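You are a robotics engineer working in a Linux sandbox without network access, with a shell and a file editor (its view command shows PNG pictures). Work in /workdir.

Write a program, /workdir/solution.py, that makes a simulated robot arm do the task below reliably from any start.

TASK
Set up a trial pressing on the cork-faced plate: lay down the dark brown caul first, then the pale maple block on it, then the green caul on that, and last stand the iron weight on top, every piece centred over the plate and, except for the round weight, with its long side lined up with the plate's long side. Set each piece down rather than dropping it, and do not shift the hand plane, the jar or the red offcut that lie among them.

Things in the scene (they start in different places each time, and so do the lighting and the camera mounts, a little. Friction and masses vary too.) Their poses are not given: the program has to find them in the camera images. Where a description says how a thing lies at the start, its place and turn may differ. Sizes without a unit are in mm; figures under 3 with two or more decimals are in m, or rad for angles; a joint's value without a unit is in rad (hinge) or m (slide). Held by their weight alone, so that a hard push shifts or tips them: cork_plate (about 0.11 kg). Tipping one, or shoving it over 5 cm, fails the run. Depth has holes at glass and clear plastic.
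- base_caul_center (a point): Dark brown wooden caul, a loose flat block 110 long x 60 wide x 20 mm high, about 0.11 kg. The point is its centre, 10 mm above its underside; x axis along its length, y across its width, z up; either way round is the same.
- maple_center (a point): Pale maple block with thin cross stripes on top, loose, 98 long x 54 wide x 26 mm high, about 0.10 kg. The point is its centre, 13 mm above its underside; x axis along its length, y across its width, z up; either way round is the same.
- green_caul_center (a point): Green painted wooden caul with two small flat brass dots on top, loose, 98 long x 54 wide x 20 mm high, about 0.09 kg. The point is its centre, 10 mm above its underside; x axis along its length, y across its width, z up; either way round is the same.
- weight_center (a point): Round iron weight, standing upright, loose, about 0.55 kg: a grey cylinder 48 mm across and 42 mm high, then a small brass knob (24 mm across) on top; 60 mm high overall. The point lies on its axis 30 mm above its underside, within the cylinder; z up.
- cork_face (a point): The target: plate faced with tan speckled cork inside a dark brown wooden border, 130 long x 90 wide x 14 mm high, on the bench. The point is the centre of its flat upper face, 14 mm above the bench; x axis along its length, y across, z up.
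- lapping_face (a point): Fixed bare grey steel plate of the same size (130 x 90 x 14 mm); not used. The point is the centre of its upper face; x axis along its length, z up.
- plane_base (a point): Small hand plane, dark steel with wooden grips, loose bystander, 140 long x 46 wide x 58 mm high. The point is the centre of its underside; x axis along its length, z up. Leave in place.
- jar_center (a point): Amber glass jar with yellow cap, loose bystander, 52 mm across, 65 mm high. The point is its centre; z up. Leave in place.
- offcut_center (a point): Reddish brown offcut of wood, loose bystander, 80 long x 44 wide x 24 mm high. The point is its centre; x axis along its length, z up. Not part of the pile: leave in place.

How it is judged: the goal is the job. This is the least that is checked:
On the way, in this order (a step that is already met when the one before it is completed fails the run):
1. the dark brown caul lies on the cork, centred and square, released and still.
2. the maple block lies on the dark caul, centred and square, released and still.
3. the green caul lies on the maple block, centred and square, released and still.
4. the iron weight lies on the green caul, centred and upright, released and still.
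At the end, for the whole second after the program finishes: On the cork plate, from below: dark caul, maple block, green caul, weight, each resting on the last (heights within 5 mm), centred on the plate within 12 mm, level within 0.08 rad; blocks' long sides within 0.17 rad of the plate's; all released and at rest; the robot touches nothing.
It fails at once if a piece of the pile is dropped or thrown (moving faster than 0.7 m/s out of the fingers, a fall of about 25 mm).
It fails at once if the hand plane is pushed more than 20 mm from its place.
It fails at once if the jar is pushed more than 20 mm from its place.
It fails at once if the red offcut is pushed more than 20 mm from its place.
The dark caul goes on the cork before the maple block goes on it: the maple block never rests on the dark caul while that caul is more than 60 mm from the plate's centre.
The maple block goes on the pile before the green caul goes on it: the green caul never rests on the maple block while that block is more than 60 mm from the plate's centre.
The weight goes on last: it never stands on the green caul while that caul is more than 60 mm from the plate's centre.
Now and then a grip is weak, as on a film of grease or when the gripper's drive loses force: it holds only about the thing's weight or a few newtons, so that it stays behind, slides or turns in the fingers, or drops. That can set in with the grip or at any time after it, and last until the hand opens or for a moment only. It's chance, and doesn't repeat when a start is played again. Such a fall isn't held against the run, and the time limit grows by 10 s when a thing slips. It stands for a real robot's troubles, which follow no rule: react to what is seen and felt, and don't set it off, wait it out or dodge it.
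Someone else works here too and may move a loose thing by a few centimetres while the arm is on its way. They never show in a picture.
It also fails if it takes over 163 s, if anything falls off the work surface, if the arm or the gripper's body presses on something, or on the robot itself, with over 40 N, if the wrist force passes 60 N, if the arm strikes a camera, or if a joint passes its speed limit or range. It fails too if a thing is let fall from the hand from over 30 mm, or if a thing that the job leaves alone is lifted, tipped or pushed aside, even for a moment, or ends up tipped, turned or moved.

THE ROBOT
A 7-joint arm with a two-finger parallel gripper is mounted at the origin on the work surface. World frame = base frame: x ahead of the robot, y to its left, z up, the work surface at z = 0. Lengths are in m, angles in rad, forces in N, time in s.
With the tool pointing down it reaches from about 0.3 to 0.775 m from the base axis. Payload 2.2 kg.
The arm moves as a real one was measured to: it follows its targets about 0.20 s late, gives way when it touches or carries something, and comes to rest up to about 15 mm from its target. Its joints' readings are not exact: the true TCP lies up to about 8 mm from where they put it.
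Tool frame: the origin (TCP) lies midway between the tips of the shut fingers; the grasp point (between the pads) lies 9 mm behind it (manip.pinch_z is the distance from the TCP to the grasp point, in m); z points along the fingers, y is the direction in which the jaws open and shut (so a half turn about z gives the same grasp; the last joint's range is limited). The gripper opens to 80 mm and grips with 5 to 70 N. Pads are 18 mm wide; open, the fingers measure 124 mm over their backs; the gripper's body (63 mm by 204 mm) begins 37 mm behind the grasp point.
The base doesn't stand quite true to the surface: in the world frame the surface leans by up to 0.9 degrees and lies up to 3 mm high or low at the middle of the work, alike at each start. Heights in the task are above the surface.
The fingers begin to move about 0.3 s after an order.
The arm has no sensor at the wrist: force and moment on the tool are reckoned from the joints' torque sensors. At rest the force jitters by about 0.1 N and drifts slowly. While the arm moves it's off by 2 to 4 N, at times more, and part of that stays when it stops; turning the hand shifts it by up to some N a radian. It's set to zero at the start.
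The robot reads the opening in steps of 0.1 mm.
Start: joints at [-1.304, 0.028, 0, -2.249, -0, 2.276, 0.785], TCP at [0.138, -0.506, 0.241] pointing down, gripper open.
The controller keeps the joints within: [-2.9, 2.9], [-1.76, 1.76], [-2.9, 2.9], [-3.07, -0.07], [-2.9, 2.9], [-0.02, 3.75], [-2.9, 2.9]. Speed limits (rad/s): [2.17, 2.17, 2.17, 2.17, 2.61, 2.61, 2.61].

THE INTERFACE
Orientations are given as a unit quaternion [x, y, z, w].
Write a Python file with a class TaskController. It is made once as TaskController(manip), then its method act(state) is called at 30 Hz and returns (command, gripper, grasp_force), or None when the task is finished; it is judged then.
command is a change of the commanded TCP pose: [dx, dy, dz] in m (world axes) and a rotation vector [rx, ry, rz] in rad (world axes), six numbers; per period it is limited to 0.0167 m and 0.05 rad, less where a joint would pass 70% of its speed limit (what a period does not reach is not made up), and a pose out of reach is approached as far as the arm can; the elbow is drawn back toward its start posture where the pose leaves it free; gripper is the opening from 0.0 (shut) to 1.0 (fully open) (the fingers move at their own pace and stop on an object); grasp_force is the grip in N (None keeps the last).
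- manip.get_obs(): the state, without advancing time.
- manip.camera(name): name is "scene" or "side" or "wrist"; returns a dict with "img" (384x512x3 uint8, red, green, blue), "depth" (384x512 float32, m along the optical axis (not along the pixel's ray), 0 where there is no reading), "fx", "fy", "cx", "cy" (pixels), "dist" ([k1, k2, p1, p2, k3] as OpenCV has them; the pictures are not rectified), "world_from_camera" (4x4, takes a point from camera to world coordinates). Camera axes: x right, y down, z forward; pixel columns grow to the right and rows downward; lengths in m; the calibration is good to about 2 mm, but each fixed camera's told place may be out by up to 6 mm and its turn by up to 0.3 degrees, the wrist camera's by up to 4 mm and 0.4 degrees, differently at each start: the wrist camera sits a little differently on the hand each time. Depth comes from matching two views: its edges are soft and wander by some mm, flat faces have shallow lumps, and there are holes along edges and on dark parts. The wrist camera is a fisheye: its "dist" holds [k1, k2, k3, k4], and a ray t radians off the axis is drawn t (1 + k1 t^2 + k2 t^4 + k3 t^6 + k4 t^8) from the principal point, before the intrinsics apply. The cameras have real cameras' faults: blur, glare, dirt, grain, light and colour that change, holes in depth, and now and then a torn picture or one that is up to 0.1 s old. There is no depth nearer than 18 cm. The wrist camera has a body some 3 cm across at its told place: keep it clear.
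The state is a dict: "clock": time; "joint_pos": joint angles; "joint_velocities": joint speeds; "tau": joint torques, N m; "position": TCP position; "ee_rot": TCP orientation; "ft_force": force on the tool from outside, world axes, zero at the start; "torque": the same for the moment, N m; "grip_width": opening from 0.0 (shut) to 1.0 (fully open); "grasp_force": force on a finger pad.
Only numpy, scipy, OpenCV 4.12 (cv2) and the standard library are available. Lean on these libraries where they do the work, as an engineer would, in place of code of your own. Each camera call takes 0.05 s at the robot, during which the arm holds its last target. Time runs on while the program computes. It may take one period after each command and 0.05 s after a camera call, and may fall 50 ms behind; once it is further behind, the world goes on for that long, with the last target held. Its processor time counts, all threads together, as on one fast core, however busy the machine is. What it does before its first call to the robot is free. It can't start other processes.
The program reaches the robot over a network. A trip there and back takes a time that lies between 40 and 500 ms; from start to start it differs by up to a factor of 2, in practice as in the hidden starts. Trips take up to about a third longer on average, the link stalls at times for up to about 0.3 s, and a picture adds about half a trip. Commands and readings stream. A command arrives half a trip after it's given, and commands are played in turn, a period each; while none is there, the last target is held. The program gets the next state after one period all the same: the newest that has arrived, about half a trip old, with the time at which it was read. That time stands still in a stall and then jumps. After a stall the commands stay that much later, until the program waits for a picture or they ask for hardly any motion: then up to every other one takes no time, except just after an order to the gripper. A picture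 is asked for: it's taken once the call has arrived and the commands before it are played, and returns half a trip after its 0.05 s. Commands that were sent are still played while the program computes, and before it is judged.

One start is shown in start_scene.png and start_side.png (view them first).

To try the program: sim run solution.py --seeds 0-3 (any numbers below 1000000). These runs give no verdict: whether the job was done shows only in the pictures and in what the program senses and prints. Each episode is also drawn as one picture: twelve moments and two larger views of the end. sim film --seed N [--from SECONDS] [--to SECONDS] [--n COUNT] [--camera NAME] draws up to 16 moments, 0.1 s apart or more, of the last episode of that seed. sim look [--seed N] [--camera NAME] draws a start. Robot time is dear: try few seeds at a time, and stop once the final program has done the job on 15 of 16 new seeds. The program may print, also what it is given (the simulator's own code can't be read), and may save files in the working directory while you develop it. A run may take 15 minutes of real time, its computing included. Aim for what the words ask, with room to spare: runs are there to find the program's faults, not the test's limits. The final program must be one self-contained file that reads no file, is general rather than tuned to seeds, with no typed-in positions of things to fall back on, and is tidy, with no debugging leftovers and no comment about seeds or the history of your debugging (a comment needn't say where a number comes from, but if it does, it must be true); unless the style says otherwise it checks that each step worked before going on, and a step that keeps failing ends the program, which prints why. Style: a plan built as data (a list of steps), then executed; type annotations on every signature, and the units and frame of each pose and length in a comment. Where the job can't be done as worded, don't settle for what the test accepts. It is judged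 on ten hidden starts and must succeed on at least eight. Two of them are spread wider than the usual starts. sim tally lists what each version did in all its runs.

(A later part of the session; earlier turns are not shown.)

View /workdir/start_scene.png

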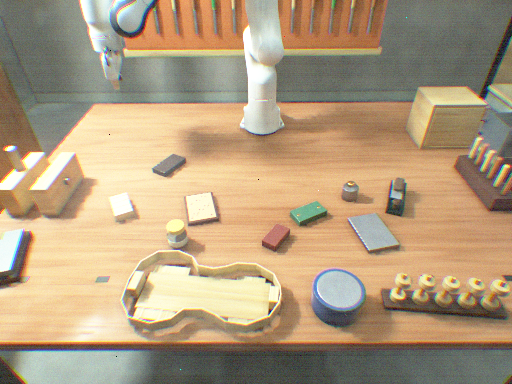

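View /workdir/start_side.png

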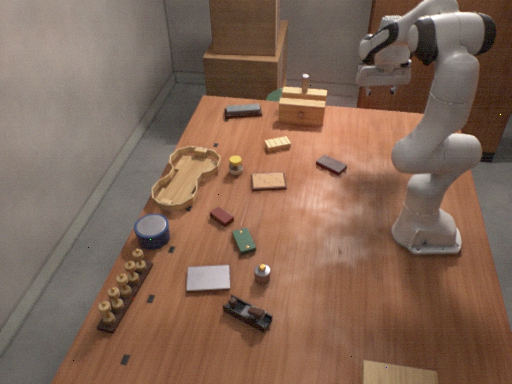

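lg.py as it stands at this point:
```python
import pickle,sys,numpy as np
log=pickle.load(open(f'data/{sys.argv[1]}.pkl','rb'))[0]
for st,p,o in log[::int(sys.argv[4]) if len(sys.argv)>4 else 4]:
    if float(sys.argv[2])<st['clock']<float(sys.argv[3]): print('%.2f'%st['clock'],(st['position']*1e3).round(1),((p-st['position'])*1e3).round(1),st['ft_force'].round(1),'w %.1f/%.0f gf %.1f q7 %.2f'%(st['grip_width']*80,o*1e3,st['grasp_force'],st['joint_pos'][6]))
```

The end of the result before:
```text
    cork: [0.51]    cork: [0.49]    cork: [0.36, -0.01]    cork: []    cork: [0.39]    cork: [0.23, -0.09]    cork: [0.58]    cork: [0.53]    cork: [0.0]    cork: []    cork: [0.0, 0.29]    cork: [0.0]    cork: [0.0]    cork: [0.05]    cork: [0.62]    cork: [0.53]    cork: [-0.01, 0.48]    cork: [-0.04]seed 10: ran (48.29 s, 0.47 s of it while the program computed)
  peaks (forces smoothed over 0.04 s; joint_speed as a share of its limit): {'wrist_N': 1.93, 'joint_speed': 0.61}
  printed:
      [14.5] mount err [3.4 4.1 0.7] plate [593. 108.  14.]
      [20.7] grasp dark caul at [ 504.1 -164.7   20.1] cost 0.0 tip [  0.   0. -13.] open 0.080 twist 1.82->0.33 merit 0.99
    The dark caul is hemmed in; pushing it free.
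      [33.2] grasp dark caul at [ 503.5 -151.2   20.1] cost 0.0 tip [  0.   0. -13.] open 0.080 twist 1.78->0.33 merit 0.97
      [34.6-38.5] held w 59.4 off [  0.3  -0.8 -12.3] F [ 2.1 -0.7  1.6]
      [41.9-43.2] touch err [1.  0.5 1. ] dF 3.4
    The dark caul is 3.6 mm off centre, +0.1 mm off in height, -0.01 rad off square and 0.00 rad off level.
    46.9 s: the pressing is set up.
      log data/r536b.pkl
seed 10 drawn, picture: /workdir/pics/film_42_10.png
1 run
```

```bash
cd /workdir; python3 lg.py r536b 23 33 8; sim film --seed 10 --from 25 --to 31 --n 8 --camera wrist
```

```text
23.13 [ 446.8 -178.2  115.7] [ 3.7 -8.8 -0.3] [-0.6 -2.6  0.3] w 80.0/0 gf 0.0 q7 0.18
23.39 [ 447.1 -179.6  115.9] [ 28.  -51.9  -5.7] [-1.3 -1.6  0.1] w 80.0/0 gf 0.0 q7 0.20
23.67 [ 460.9 -210.   117.4] [ 35.1 -59.3 -11.5] [-0.  -1.3 -0.6] w 61.9/0 gf 0.0 q7 0.24
23.93 [ 484.6 -255.9  113.9] [ 12.6 -15.5 -24.1] [ 1.  -3.3  0.7] w 35.5/0 gf 0.0 q7 0.26
24.20 [ 492.5 -268.3   98.3] [  4.7  -3.1 -36.9] [ 0.3 -2.9  0.4] w 9.0/0 gf 0.0 q7 0.26
24.46 [ 490.3 -266.2   69.8] [ 12.6  -9.5 -18.3] [ 0.7 -2.5  1.2] w 0.4/0 gf 0.0 q7 0.26
24.73 [ 495.  -269.9   55. ] [  9.1  -6.5 -14.2] [-0.  -1.7  1.6] w 0.4/0 gf 0.0 q7 0.27
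25.00 [ 498.  -272.2   45.7] [  5.4  -3.7 -15.6] [ 0.3 -2.2  2.2] w 0.4/0 gf 0.0 q7 0.27
25.27 [ 497.7 -271.8   34.7] [  5.4  -3.8 -15.2] [ 0.6 -2.8  0.6] w 0.4/0 gf 0.0 q7 0.28
25.53 [ 497.3 -271.5   24.2] [  5.8  -4.1 -14. ] [ 0.7 -2.3  0.3] w 0.4/0 gf 0.0 q7 0.29
25.80 [ 497.1 -271.6   14.3] [ 6.  -3.9 -8.3] [-0.2 -3.  -0.1] w 0.4/0 gf 0.0 q7 0.29
26.07 [ 497.5 -271.8    8.6] [ 5.4 -3.6 -3.9] [-0.1 -2.2  0.2] w 0.4/0 gf 0.0 q7 0.29
26.33 [ 497.8 -271.8    6.9] [ 4.9 -2.  -2.3] [ 0.7 -2.6 -0. ] w 0.4/0 gf 0.0 q7 0.30
26.60 [ 498.1 -271.2    6.6] [ 4.4  3.3 -1.8] [ 0.6 -2.7 -0.1] w 0.4/0 gf 0.0 q7 0.30
26.87 [ 499.9 -267.7    6.5] [ 2.1  8.5 -1.5] [-0.3 -2.8 -1. ] w 0.4/0 gf 0.0 q7 0.31
27.13 [ 502.3 -262.4    6.1] [-0.7 13.5 -0.9] [-0.3 -3.7 -0.3] w 0.4/0 gf 0.2 q7 0.32
27.40 [ 502.8 -254.3    3.9] [-1.7 15.7  1.5] [-0.3 -3.6 -0.2] w 0.4/0 gf 0.2 q7 0.34
27.67 [ 503.5 -244.     1.3] [-2.8 14.2  4.4] [-0.  -3.4 -0. ] w 0.4/0 gf 0.2 q7 0.35
27.93 [ 5.039e+02 -2.363e+02  2.000e-01] [-3.4 12.3  5.5] [ 1.2 -4.2  0.4] w 0.4/0 gf 0.4 q7 0.37
28.20 [ 5.036e+02 -2.298e+02  2.000e-01] [-3.2  7.3  5.6] [ 1.2 -3.8  1.2] w 0.4/0 gf 0.4 q7 0.38
28.47 [ 5.032e+02 -2.268e+02  3.000e-01] [-2.9  4.3  5.5] [ 1.6 -3.4  1. ] w 0.4/0 gf 0.3 q7 0.38
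28.73 [ 5.032e+02 -2.266e+02  2.000e-01] [-5.3  7.8  5.6] [ 1.8 -3.4  1. ] w 0.4/0 gf 0.3 q7 0.39
29.00 [ 5.017e+02 -2.238e+02  2.000e-01] [-3.6  2.1  5.6] [ 1.4 -3.4  0.9] w 0.4/0 gf 0.3 q7 0.40
29.27 [ 5.009e+02 -2.224e+02  2.000e-01] [-1.4 -8.6  5.6] [ 1.5 -3.6  0.4] w 0.4/0 gf 0.1 q7 0.40
29.53 [ 4.994e+02 -2.257e+02  2.000e-01] [ 0.3 -6.6 19.2] [ 1.1 -1.9  0. ] w 0.4/0 gf 0.0 q7 0.40
29.80 [ 500.2 -231.     4.8] [-0.5 -1.3 69.5] [-0.5 -2.8 -2. ] w 0.4/0 gf 0.0 q7 0.40
30.07 [ 508.8 -234.    46.7] [-9.1  1.7 75.7] [-0.1 -3.1 -1.8] w 0.4/0 gf 0.0 q7 0.40
30.33 [ 512.8 -234.7  107.9] [-13.3   3.   21.6] [ 1.3 -2.7  0.1] w 0.4/80 gf 0.0 q7 0.40
30.60 [ 508.  -232.7  127.2] [-9.9  4.2 11.5] [ 1.  -2.7  0.5] w 0.4/80 gf 0.0 q7 0.39
30.87 [ 505.4 -229.5  128.7] [-9.4  5.9 24.7] [ 1.  -2.8  0.9] w 21.9/80 gf 0.0 q7 0.26
31.13 [ 504.  -227.4  142.4] [-10.5   9.7  28.2] [ 1.2 -1.5  0.1] w 48.3/80 gf 0.0 q7 -0.00
31.40 [ 501.8 -222.7  159.6] [-10.8  10.8  28.1] [ 2.5 -3.  -1.7] w 74.8/80 gf 0.0 q7 -0.36
31.67 [ 496.2 -216.3  176.8] [-7.2  9.3 25. ] [ 2.  -1.3 -0.3] w 80.0/80 gf 0.0 q7 -0.73
31.89 [ 490.3 -210.5  189.3] [-2.5  6.4 20.8] [ 4.5 -2.1 -0.5] w 80.0/80 gf 0.0 q7 -0.99
32.20 [ 488.2 -206.3  201.5] [-0.6  2.6  9.8] [ 4.3 -2.4 -2.3] w 80.0/80 gf 0.0 q7 -1.21
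32.47 [ 488.1 -205.1  204.4] [-0.5  1.3  7. ] [ 2.7 -2.3 -1.9] w 80.0/80 gf 0.0 q7 -1.27
picture: /workdir/pics/part_3_10.png
```

```bash
cd /workdir; md5sum solution.py; sim run solution.py --seeds 100-103; sim run solution.py --seeds 104-107
```

```text
9babc0f34b67247260de3a24fbf05214  solution.py
seed 100: ran (86.94 s, 0.28 s of it while the program computed)
  peaks (forces smoothed over 0.04 s; joint_speed as a share of its limit): {'wrist_N': 8.41, 'joint_speed': 0.69}
  printed:
    The dark caul is 3.7 mm off centre, +0.0 mm off in height, +0.01 rad off square and 0.00 rad off level.
    The maple block is 3.1 mm off centre, -0.1 mm off in height, -0.01 rad off square and 0.00 rad off level.
    The green caul is 0.3 mm off centre, -0.1 mm off in height, -0.00 rad off square and 0.00 rad off level.
    The iron weight is 1.4 mm off centre, -0.4 mm off in height, +0.00 rad off square and 0.00 rad off level.
    85.5 s: the pressing is set up.
seed 101: ran (98.69 s, 0.31 s of it while the program computed)
  peaks (forces smoothed over 0.04 s; joint_speed as a share of its limit): {'wrist_N': 8.2, 'joint_speed': 0.61}
  printed:
    The dark caul is 6.7 mm off centre, +0.1 mm off in height, -0.01 rad off square and 0.00 rad off level.
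    The maple block is 1.9 mm off centre, +0.1 mm off in height, -0.02 rad off square and 0.00 rad off level.
    The green caul is 2.6 mm off centre, +0.2 mm off in height, +0.01 rad off square and 0.00 rad off level.
    The iron weight is 1.1 mm off centre, +0.3 mm off in height, +0.00 rad off square and 0.00 rad off level.
    97.3 s: the pressing is set up.
seed 102: ran (88.59 s, 0.35 s of it while the program computed)
  peaks (forces smoothed over 0.04 s; joint_speed as a share of its limit): {'wrist_N': 6.7, 'joint_speed': 0.61}; upsets: ['base_caul was moved 26 mm at 17.9 s']
  printed:
    The dark caul is 3.9 mm off centre, +0.2 mm off in height, -0.01 rad off square and 0.00 rad off level.
    The maple block is 0.0 mm off centre, +0.4 mm off in height, -0.01 rad off square and 0.00 rad off level.
    The green caul is 0.7 mm off centre, +0.5 mm off in height, +0.00 rad off square and 0.00 rad off level.
    The iron weight is 0.1 mm off centre, +0.7 mm off in height, +0.00 rad off square and 0.00 rad off level.
    87.2 s: the pressing is set up.
seed 103: ran (106.83 s, 0.23 s of it while the program computed)
  peaks (forces smoothed over 0.04 s; joint_speed as a share of its limit): {'wrist_N': 9.57, 'joint_speed': 0.64}; upsets: ['base_caul was moved 18 mm at 20.3 s']
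  printed:
    The dark caul is 4.7 mm off centre, +0.1 mm off in height, -0.01 rad off square and 0.00 rad off level.
    The maple block is 0.8 mm off centre, +0.1 mm off in height, -0.02 rad off square and 0.00 rad off level.
    The green caul is 2.2 mm off centre, +0.1 mm off in height, +0.03 rad off square and 0.00 rad off level.
    The iron weight is 2.2 mm off centre, +0.0 mm off in height, +0.00 rad off square and 0.00 rad off level.
    105.4 s: the pressing is set up.
seed 100 drawn, picture: /workdir/pics/film_46_100.png
seed 101 drawn, picture: /workdir/pics/film_46_101.png
seed 102 drawn, picture: /workdir/pics/film_46_102.png
seed 103 drawn, picture: /workdir/pics/film_46_103.png
4 run
seed 104: ran (93.04 s, 0.46 s of it while the program computed)
  peaks (forces smoothed over 0.04 s; joint_speed as a share of its limit): {'wrist_N': 8.34, 'joint_speed': 0.67}
  printed:
    The dark caul is 4.1 mm off centre, +0.1 mm off in height, -0.00 rad off square and 0.00 rad off level.
    The maple block is 3.1 mm off centre, +0.1 mm off in height, -0.00 rad off square and 0.00 rad off level.
    The green caul is 2.2 mm off centre, +0.1 mm off in height, +0.01 rad off square and 0.00 rad off level.
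    The iron weight is 1.0 mm off centre, +0.4 mm off in height, +0.00 rad off square and 0.00 rad off level.
    91.6 s: the pressing is set up.
seed 105: ran (90.26 s, 0.49 s of it while the program computed)
  peaks (forces smoothed over 0.04 s; joint_speed as a share of its limit): {'wrist_N': 6.13, 'joint_speed': 0.58}; upsets: ['base_caul was moved 29 mm at 21.0 s']
  printed:
    The dark caul is not where it was; measuring it again.
    The dark caul is 4.0 mm off centre, +0.1 mm off in height, -0.01 rad off square and 0.00 rad off level.
    The maple block is 1.4 mm off centre, +0.1 mm off in height, +0.00 rad off square and 0.00 rad off level.
    The green caul is 2.0 mm off centre, +0.1 mm off in height, -0.00 rad off square and 0.00 rad off level.
    The iron weight is 2.0 mm off centre, +0.1 mm off in height, +0.00 rad off square and 0.00 rad off level.
    88.8 s: the pressing is set up.
seed 106: ran (95.02 s, 0.33 s of it while the program computed)
  peaks (forces smoothed over 0.04 s; joint_speed as a share of its limit): {'wrist_N': 7.18, 'joint_speed': 0.61}
  printed:
    The dark caul is 4.6 mm off centre, +0.2 mm off in height, -0.00 rad off square and 0.00 rad off level.
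    The maple block is 0.9 mm off centre, +0.3 mm off in height, -0.00 rad off square and 0.00 rad off level.
    The green caul is 1.4 mm off centre, +0.3 mm off in height, +0.01 rad off square and 0.00 rad off level.
    The iron weight is not where it was; measuring it again.
    The iron weight is 0.1 mm off centre, +0.6 mm off in height, +0.00 rad off square and 0.00 rad off level.
    93.6 s: the pressing is set up.
seed 107: ran (87.46 s, 0.28 s of it while the program computed)
  peaks (forces smoothed over 0.04 s; joint_speed as a share of its limit): {'wrist_N': 6.08, 'joint_speed': 0.64}
  printed:
    The dark caul is 2.2 mm off centre, -0.0 mm off in height, -0.01 rad off square and 0.00 rad off level.
    The maple block is 3.3 mm off centre, -0.1 mm off in height, -0.01 rad off square and 0.00 rad off level.
    The green caul is 2.1 mm off centre, -0.1 mm off in height, +0.01 rad off square and 0.00 rad off level.
    The iron weight is 1.7 mm off centre, -0.5 mm off in height, +0.00 rad off square and 0.00 rad off level.
    86.1 s: the pressing is set up.
seed 104 drawn, picture: /workdir/pics/film_50_104.png
seed 105 drawn, picture: /workdir/pics/film_50_105.png
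seed 106 drawn, picture: /workdir/pics/film_50_106.png
seed 107 drawn, picture: /workdir/pics/film_50_107.png
4 run
```

```bash
cd /workdir; sim run solution.py --seeds 108-111; sim run solution.py --seeds 112-115; python3 - <<'E'
import cv2,glob,numpy as np
for name,seeds in(('a.png',range(100,108)),('b.png',range(108,116))):
    T=[]
    for s in seeds:
        im=cv2.imread(glob.glob(f'pics/film_*_{s}.png')[0])
        first=cv2.resize(im[60:190,20:280],None,fx=1.6,fy=1.6);last=cv2.resize(im[510:640,920:1180],None,fx=1.6,fy=1.6)
        side=cv2.resize(im[760:1100,720:1080],(400,416));t=np.hstack([np.vstack([first,last]),side]);cv2.putText(t,str(s),(5,20),0,.7,(0,255,255),2);T.append(t)
    cv2.imwrite(name,np.vstack([np.hstack(T[i:i+2]) for i in range(0,8,2)]))
E
```

View /workdir/a.png

View /workdir/b.png

```text
seed 108: ran (95.24 s, 0.49 s of it while the program computed)
  peaks (forces smoothed over 0.04 s; joint_speed as a share of its limit): {'wrist_N': 8.1, 'joint_speed': 0.64}; upsets: ['base_caul was moved 27 mm at 8.9 s']
  printed:
    The dark caul is 4.9 mm off centre, +0.2 mm off in height, -0.01 rad off square and 0.00 rad off level.
    The maple block is 0.5 mm off centre, +0.2 mm off in height, -0.01 rad off square and 0.00 rad off level.
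    The green caul is 1.0 mm off centre, +0.3 mm off in height, -0.01 rad off square and 0.00 rad off level.
    The iron weight is 2.3 mm off centre, +0.5 mm off in height, +0.00 rad off square and 0.00 rad off level.
    93.8 s: the pressing is set up.
seed 109: ran (96.65 s, 0.27 s of it while the program computed)
  peaks (forces smoothed over 0.04 s; joint_speed as a share of its limit): {'wrist_N': 10.89, 'joint_speed': 0.64}
  printed:
    The dark caul is 2.2 mm off centre, +0.1 mm off in height, +0.00 rad off square and 0.00 rad off level.
    The maple block is 2.8 mm off centre, +0.1 mm off in height, -0.00 rad off square and 0.00 rad off level.
    The green caul is 1.2 mm off centre, +0.2 mm off in height, -0.00 rad off square and 0.00 rad off level.
    The iron weight is not where it was; measuring it again.
    The iron weight is 0.7 mm off centre, +0.3 mm off in height, +0.00 rad off square and 0.00 rad off level.
    95.3 s: the pressing is set up.
seed 110: ran (98.17 s, 0.29 s of it while the program computed)
  peaks (forces smoothed over 0.04 s; joint_speed as a share of its limit): {'wrist_N': 6.37, 'joint_speed': 0.65}
  printed:
    The dark caul is 2.1 mm off centre, +0.2 mm off in height, +0.00 rad off square and 0.00 rad off level.
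    The maple block is 3.5 mm off centre, +0.2 mm off in height, -0.00 rad off square and 0.00 rad off level.
    The green caul is 0.5 mm off centre, +0.3 mm off in height, -0.00 rad off square and 0.00 rad off level.
    The iron weight is 3.3 mm off centre, +0.3 mm off in height, +0.00 rad off square and 0.00 rad off level.
    96.8 s: the pressing is set up.
seed 111: ran (124.37 s, 0.24 s of it while the program computed)
  peaks (forces smoothed over 0.04 s; joint_speed as a share of its limit): {'wrist_N': 6.75, 'joint_speed': 0.68}
  printed:
    29.6 s: could not place the dark caul: the piece slipped in the fingers
    44.6 s: could not place the dark caul: the piece slipped in the fingers
    The dark caul is 1.8 mm off centre, +0.1 mm off in height, -0.01 rad off square and 0.00 rad off level.
    The maple block is 0.6 mm off centre, +0.1 mm off in height, +0.01 rad off square and 0.00 rad off level.
    The green caul is 1.7 mm off centre, +0.1 mm off in height, -0.00 rad off square and 0.00 rad off level.
    The iron weight is 2.3 mm off centre, +0.2 mm off in height, +0.00 rad off square and 0.00 rad off level.
    123.0 s: the pressing is set up.
seed 108 drawn, picture: /workdir/pics/film_54_108.png
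seed 109 drawn, picture: /workdir/pics/film_54_109.png
seed 110 drawn, picture: /workdir/pics/film_54_110.png
seed 111 drawn, picture: /workdir/pics/film_54_111.png
4 run
seed 112: ran (103.42 s, 0.33 s of it while the program computed)
  peaks (forces smoothed over 0.04 s; joint_speed as a share of its limit): {'wrist_N': 5.62, 'joint_speed': 0.64}
  printed:
    The dark caul is 2.4 mm off centre, -0.0 mm off in height, -0.00 rad off square and 0.00 rad off level.
    43.2 s: could not place the maple block: the piece slipped in the fingers
    The dark caul is 2.5 mm off centre, -0.1 mm off in height, -0.01 rad off square and 0.00 rad off level.
    The maple block is 1.4 mm off centre, -0.2 mm off in height, +0.00 rad off square and 0.00 rad off level.
    The green caul is 2.2 mm off centre, -0.3 mm off in height, +0.00 rad off square and 0.00 rad off level.
    The iron weight is 0.4 mm off centre, -0.5 mm off in height, +0.00 rad off square and 0.00 rad off level.
    102.0 s: the pressing is set up.
seed 113: ran (91.36 s, 0.3 s of it while the program computed)
  peaks (forces smoothed over 0.04 s; joint_speed as a share of its limit): {'wrist_N': 5.64, 'joint_speed': 0.65}
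  printed:
    The dark caul is 3.5 mm off centre, +0.1 mm off in height, -0.01 rad off square and 0.00 rad off level.
    The maple block is 1.4 mm off centre, +0.1 mm off in height, +0.01 rad off square and 0.00 rad off level.
    The green caul is 1.6 mm off centre, +0.2 mm off in height, -0.02 rad off square and 0.00 rad off level.
    The iron weight is 1.0 mm off centre, +0.1 mm off in height, +0.00 rad off square and 0.00 rad off level.
    90.0 s: the pressing is set up.
seed 114: ran (91.25 s, 0.21 s of it while the program computed)
  peaks (forces smoothed over 0.04 s; joint_speed as a share of its limit): {'wrist_N': 6.41, 'joint_speed': 0.56}
  printed:
    The dark caul is 5.0 mm off centre, +0.2 mm off in height, -0.00 rad off square and 0.00 rad off level.
    The maple block is 0.5 mm off centre, +0.2 mm off in height, -0.00 rad off square and 0.00 rad off level.
    The green caul is 0.8 mm off centre, +0.3 mm off in height, +0.01 rad off square and 0.00 rad off level.
    The iron weight is 3.5 mm off centre, +0.4 mm off in height, +0.00 rad off square and 0.00 rad off level.
    89.9 s: the pressing is set up.
seed 115: ran (89.21 s, 0.2 s of it while the program computed)
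  peaks (forces smoothed over 0.04 s; joint_speed as a share of its limit): {'wrist_N': 6.86, 'joint_speed': 0.63}
  printed:
    The dark caul is 1.2 mm off centre, +0.1 mm off in height, -0.01 rad off square and 0.00 rad off level.
    The maple block is 1.1 mm off centre, +0.1 mm off in height, -0.01 rad off square and 0.00 rad off level.
    The green caul is 3.2 mm off centre, +0.1 mm off in height, +0.00 rad off square and 0.00 rad off level.
    The iron weight is 0.2 mm off centre, +0.3 mm off in height, +0.00 rad off square and 0.00 rad off level.
    87.8 s: the pressing is set up.
seed 112 drawn, picture: /workdir/pics/film_58_112.png
seed 113 drawn, picture: /workdir/pics/film_58_113.png
seed 114 drawn, picture: /workdir/pics/film_58_114.png
seed 115 drawn, picture: /workdir/pics/film_58_115.png
4 run
```

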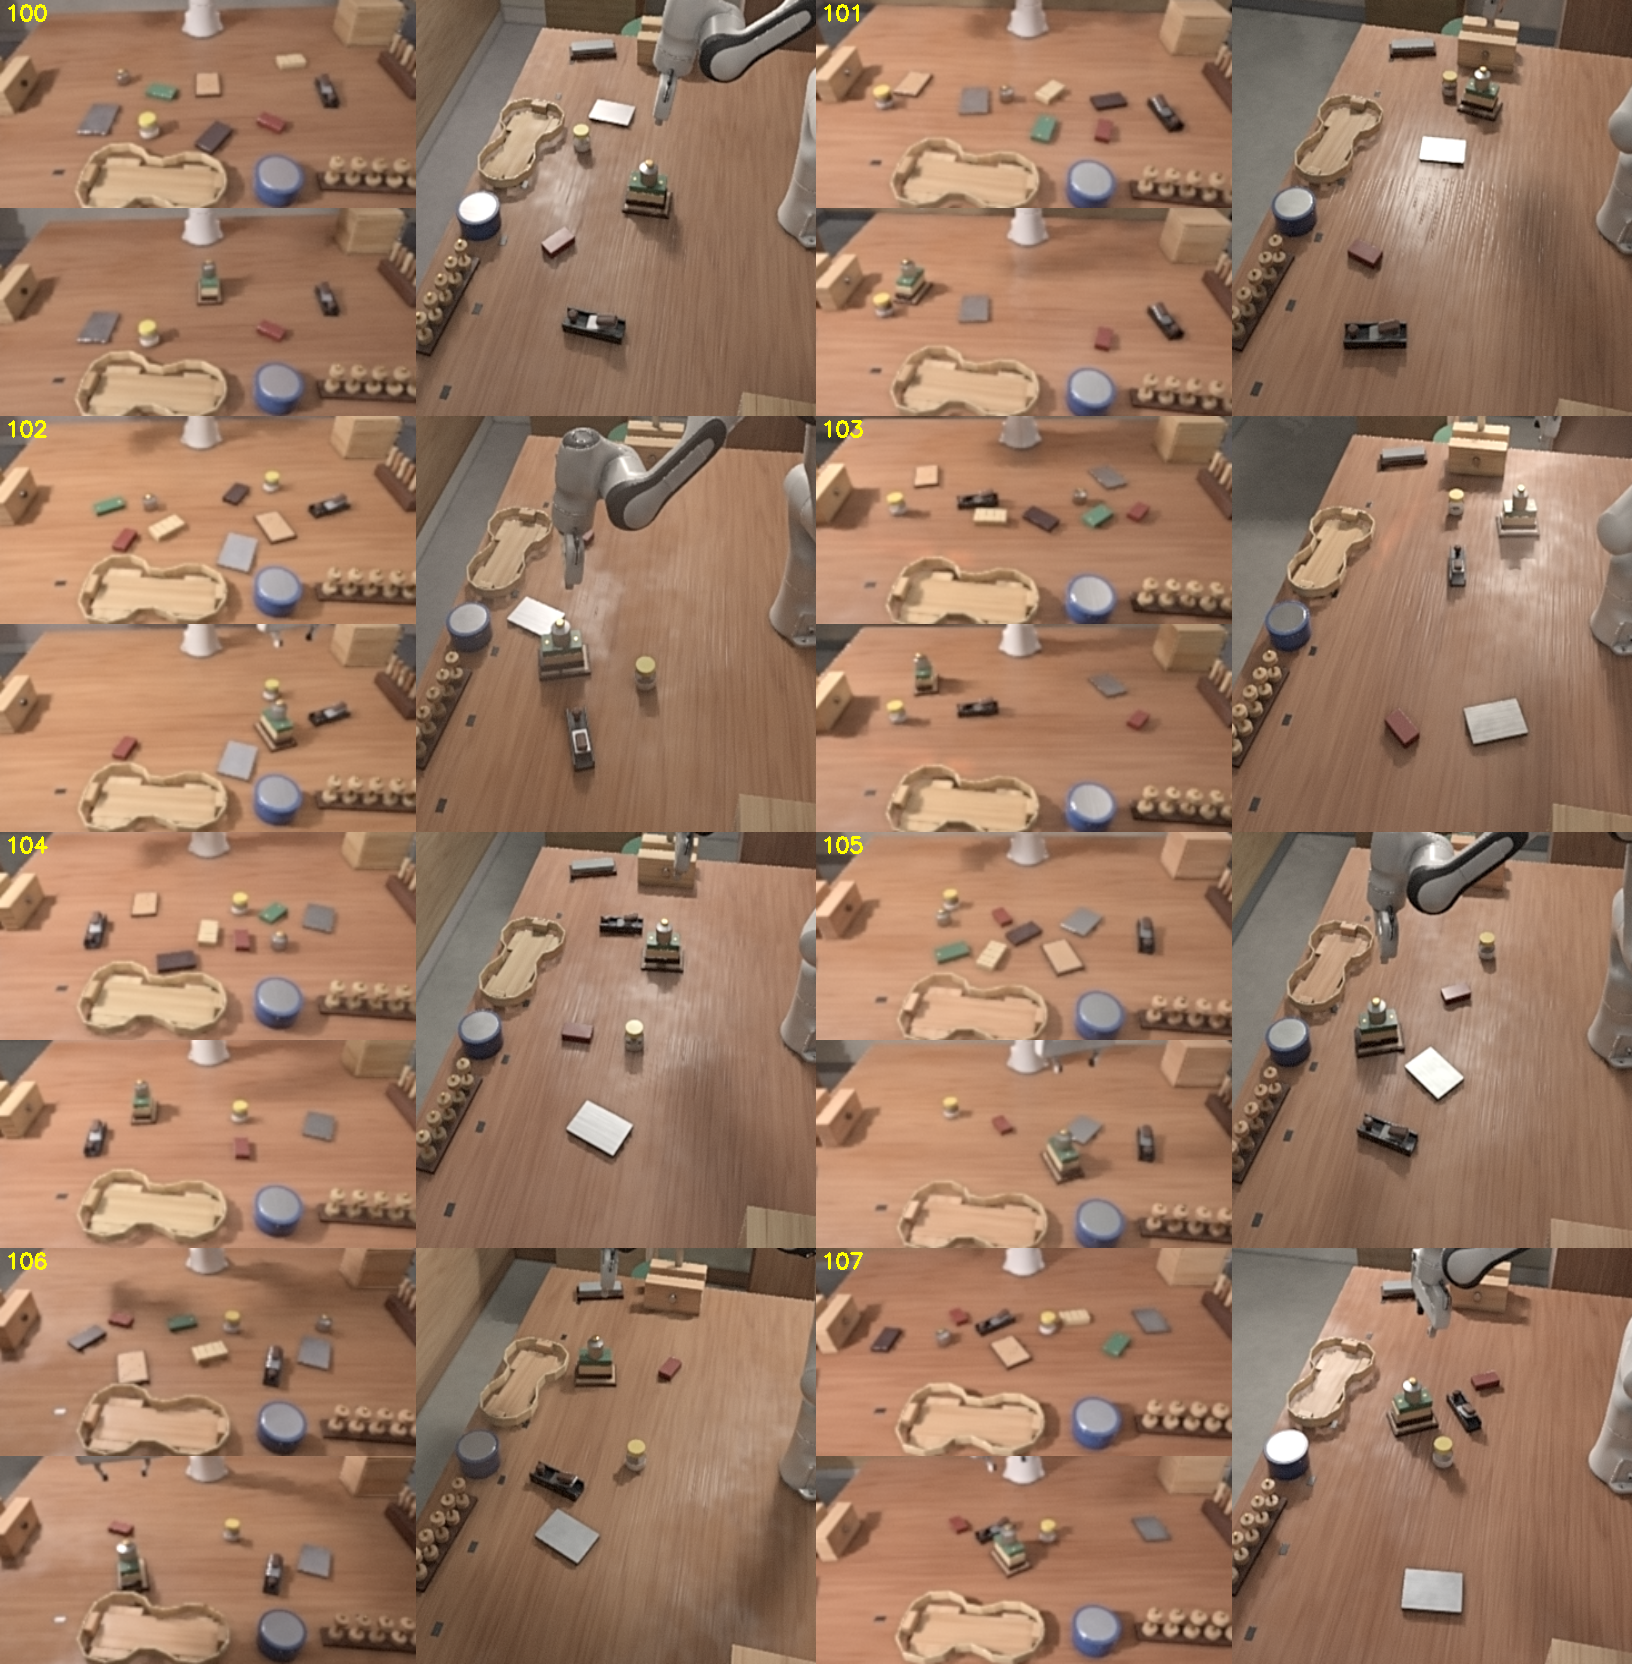

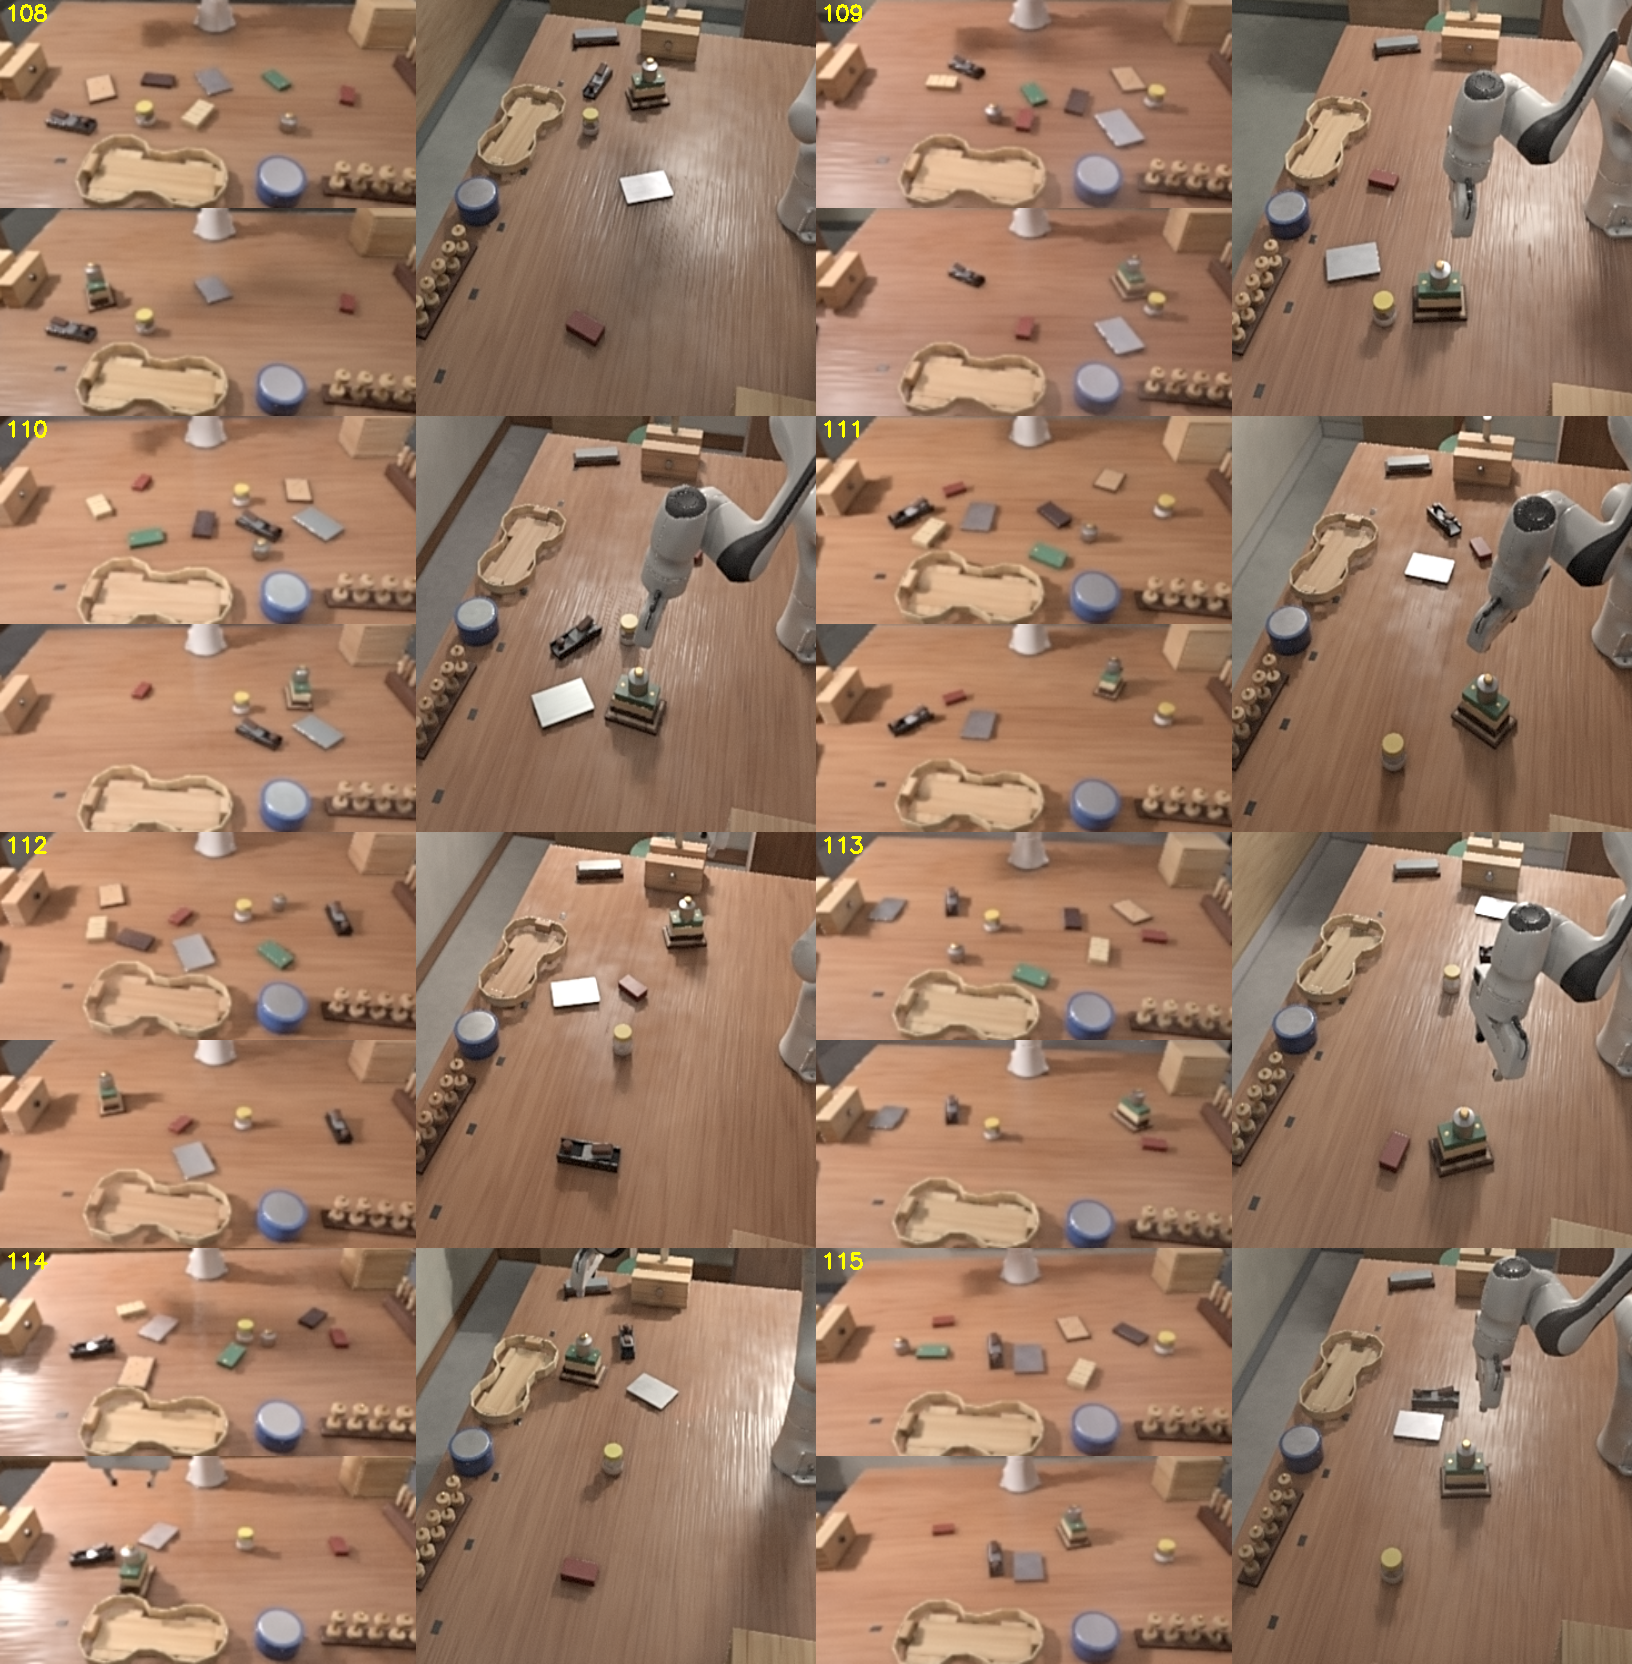

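```bash
cd /workdir; sim film --seed 111 --from 24.5 --to 29.5 --n 8 --camera wrist; sim film --seed 111 --from 39.5 --to 44.5 --n 8 --camera wrist; sim film --seed 112 --from 38.5 --to 43 --n 8 --camera wrist; python3 - <<'E'
import cv2,glob,os,numpy as np
f=sorted(glob.glob('pics/part_*'),key=os.path.getmtime)[-3:];print(f)
cv2.imwrite('a.png',np.vstack([cv2.imread(x) for x in f]))
E
sim tally | tail -8; md5sum solution.py
```

View /workdir/a.png

```text
picture: /workdir/pics/part_4_111.png
picture: /workdir/pics/part_5_111.png
picture: /workdir/pics/part_6_112.png
['pics/part_4_111.png', 'pics/part_5_111.png', 'pics/part_6_112.png']
version 8, devf.py: 2 runs, on seeds 8-9; peak wrist force 6 N, highest fall 62 mm, largest shift of a thing to be left alone 17 mm
version 9, devf.py: 1 runs, on seeds 8; peak wrist force 8 N, highest fall 60 mm, largest shift of a thing to be left alone 0 mm
version 10, devf.py: 1 runs, on seeds 7; peak wrist force 9 N, highest fall 13 mm, largest shift of a thing to be left alone 0 mm
version 11, devf.py: 1 runs, on seeds 8; peak wrist force 6 N, highest fall 66 mm, largest shift of a thing to be left alone 0 mm
version 12, devf.py: 1 runs, on seeds 7; peak wrist force 6 N, highest fall 14 mm, largest shift of a thing to be left alone 0 mm
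version 13, devf.py: 1 runs, on seeds 10; peak wrist force 7 N, highest fall 0 mm, largest shift of a thing to be left alone 0 mm
version 14, devf.py: 1 runs, on seeds 10; peak wrist force 2 N, highest fall 0 mm, largest shift of a thing to be left alone 0 mm
version 15, solution.py as it stands: 16 runs, on seeds 100-115; peak wrist force 11 N, highest fall 4 mm, largest shift of a thing to be left alone 0 mm
9babc0f34b67247260de3a24fbf05214  solution.py
```

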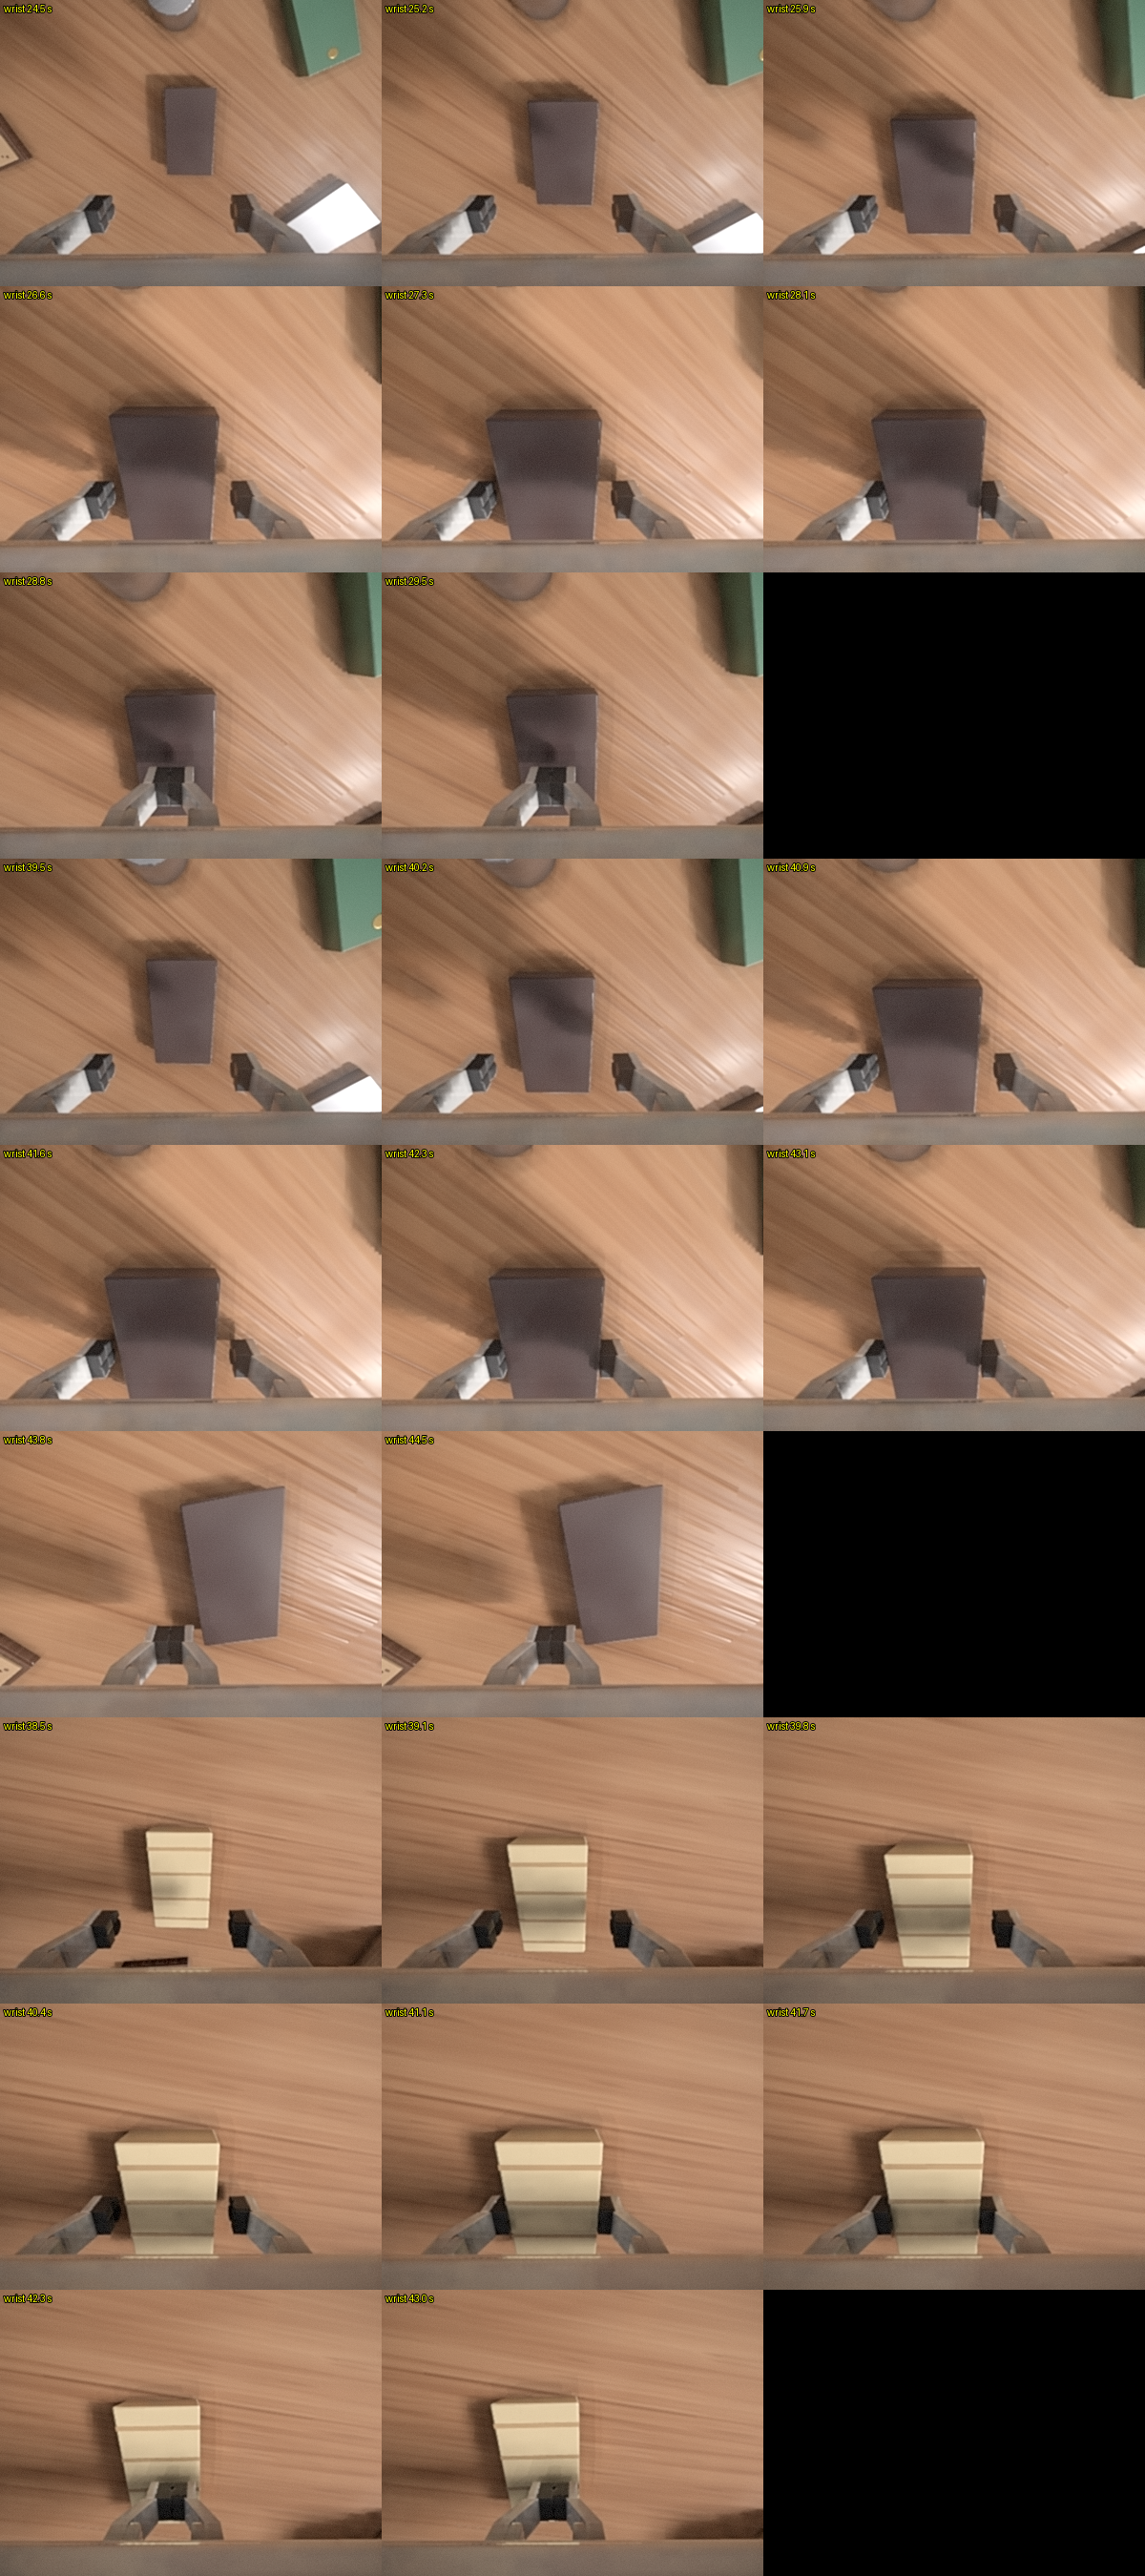

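```bash
cd /workdir; sim tally; mkdir -p /tmp/scratch; for f in *.py *.sh a.png b.png data __pycache__; do [ "$f" = solution.py ] || mv $f /tmp/scratch/; done; ls; md5sum solution.py
```

```text
versions 1-3: 20 runs
version 4, dev.py: 4 runs, on seeds 1-4; peak wrist force 11 N, highest fall 0 mm, largest shift of a thing to be left alone 0 mm
version 5, dev.py: 4 runs, on seeds 2,5-7; peak wrist force 8 N, highest fall 0 mm, largest shift of a thing to be left alone 0 mm
version 6, devf.py: 2 runs, on seeds 8-9; peak wrist force 11 N, highest fall 0 mm, largest shift of a thing to be left alone 0 mm
version 7, devt.py: 4 runs, on seeds 5,7-9; peak wrist force 7 N, highest fall 0 mm, largest shift of a thing to be left alone 0 mm
version 8, devf.py: 2 runs, on seeds 8-9; peak wrist force 6 N, highest fall 62 mm, largest shift of a thing to be left alone 17 mm
version 9, devf.py: 1 runs, on seeds 8; peak wrist force 8 N, highest fall 60 mm, largest shift of a thing to be left alone 0 mm
version 10, devf.py: 1 runs, on seeds 7; peak wrist force 9 N, highest fall 13 mm, largest shift of a thing to be left alone 0 mm
version 11, devf.py: 1 runs, on seeds 8; peak wrist force 6 N, highest fall 66 mm, largest shift of a thing to be left alone 0 mm
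version 12, devf.py: 1 runs, on seeds 7; peak wrist force 6 N, highest fall 14 mm, largest shift of a thing to be left alone 0 mm
version 13, devf.py: 1 runs, on seeds 10; peak wrist force 7 N, highest fall 0 mm, largest shift of a thing to be left alone 0 mm
version 14, devf.py: 1 runs, on seeds 10; peak wrist force 2 N, highest fall 0 mm, largest shift of a thing to be left alone 0 mm
version 15, solution.py as it stands: 16 runs, on seeds 100-115; peak wrist force 11 N, highest fall 4 mm, largest shift of a thing to be left alone 0 mm
pics
solution.py
start_scene.png
start_side.png
9babc0f34b67247260de3a24fbf05214  solution.py
mv: cannot stat '__pycache__': No such file or directory
```

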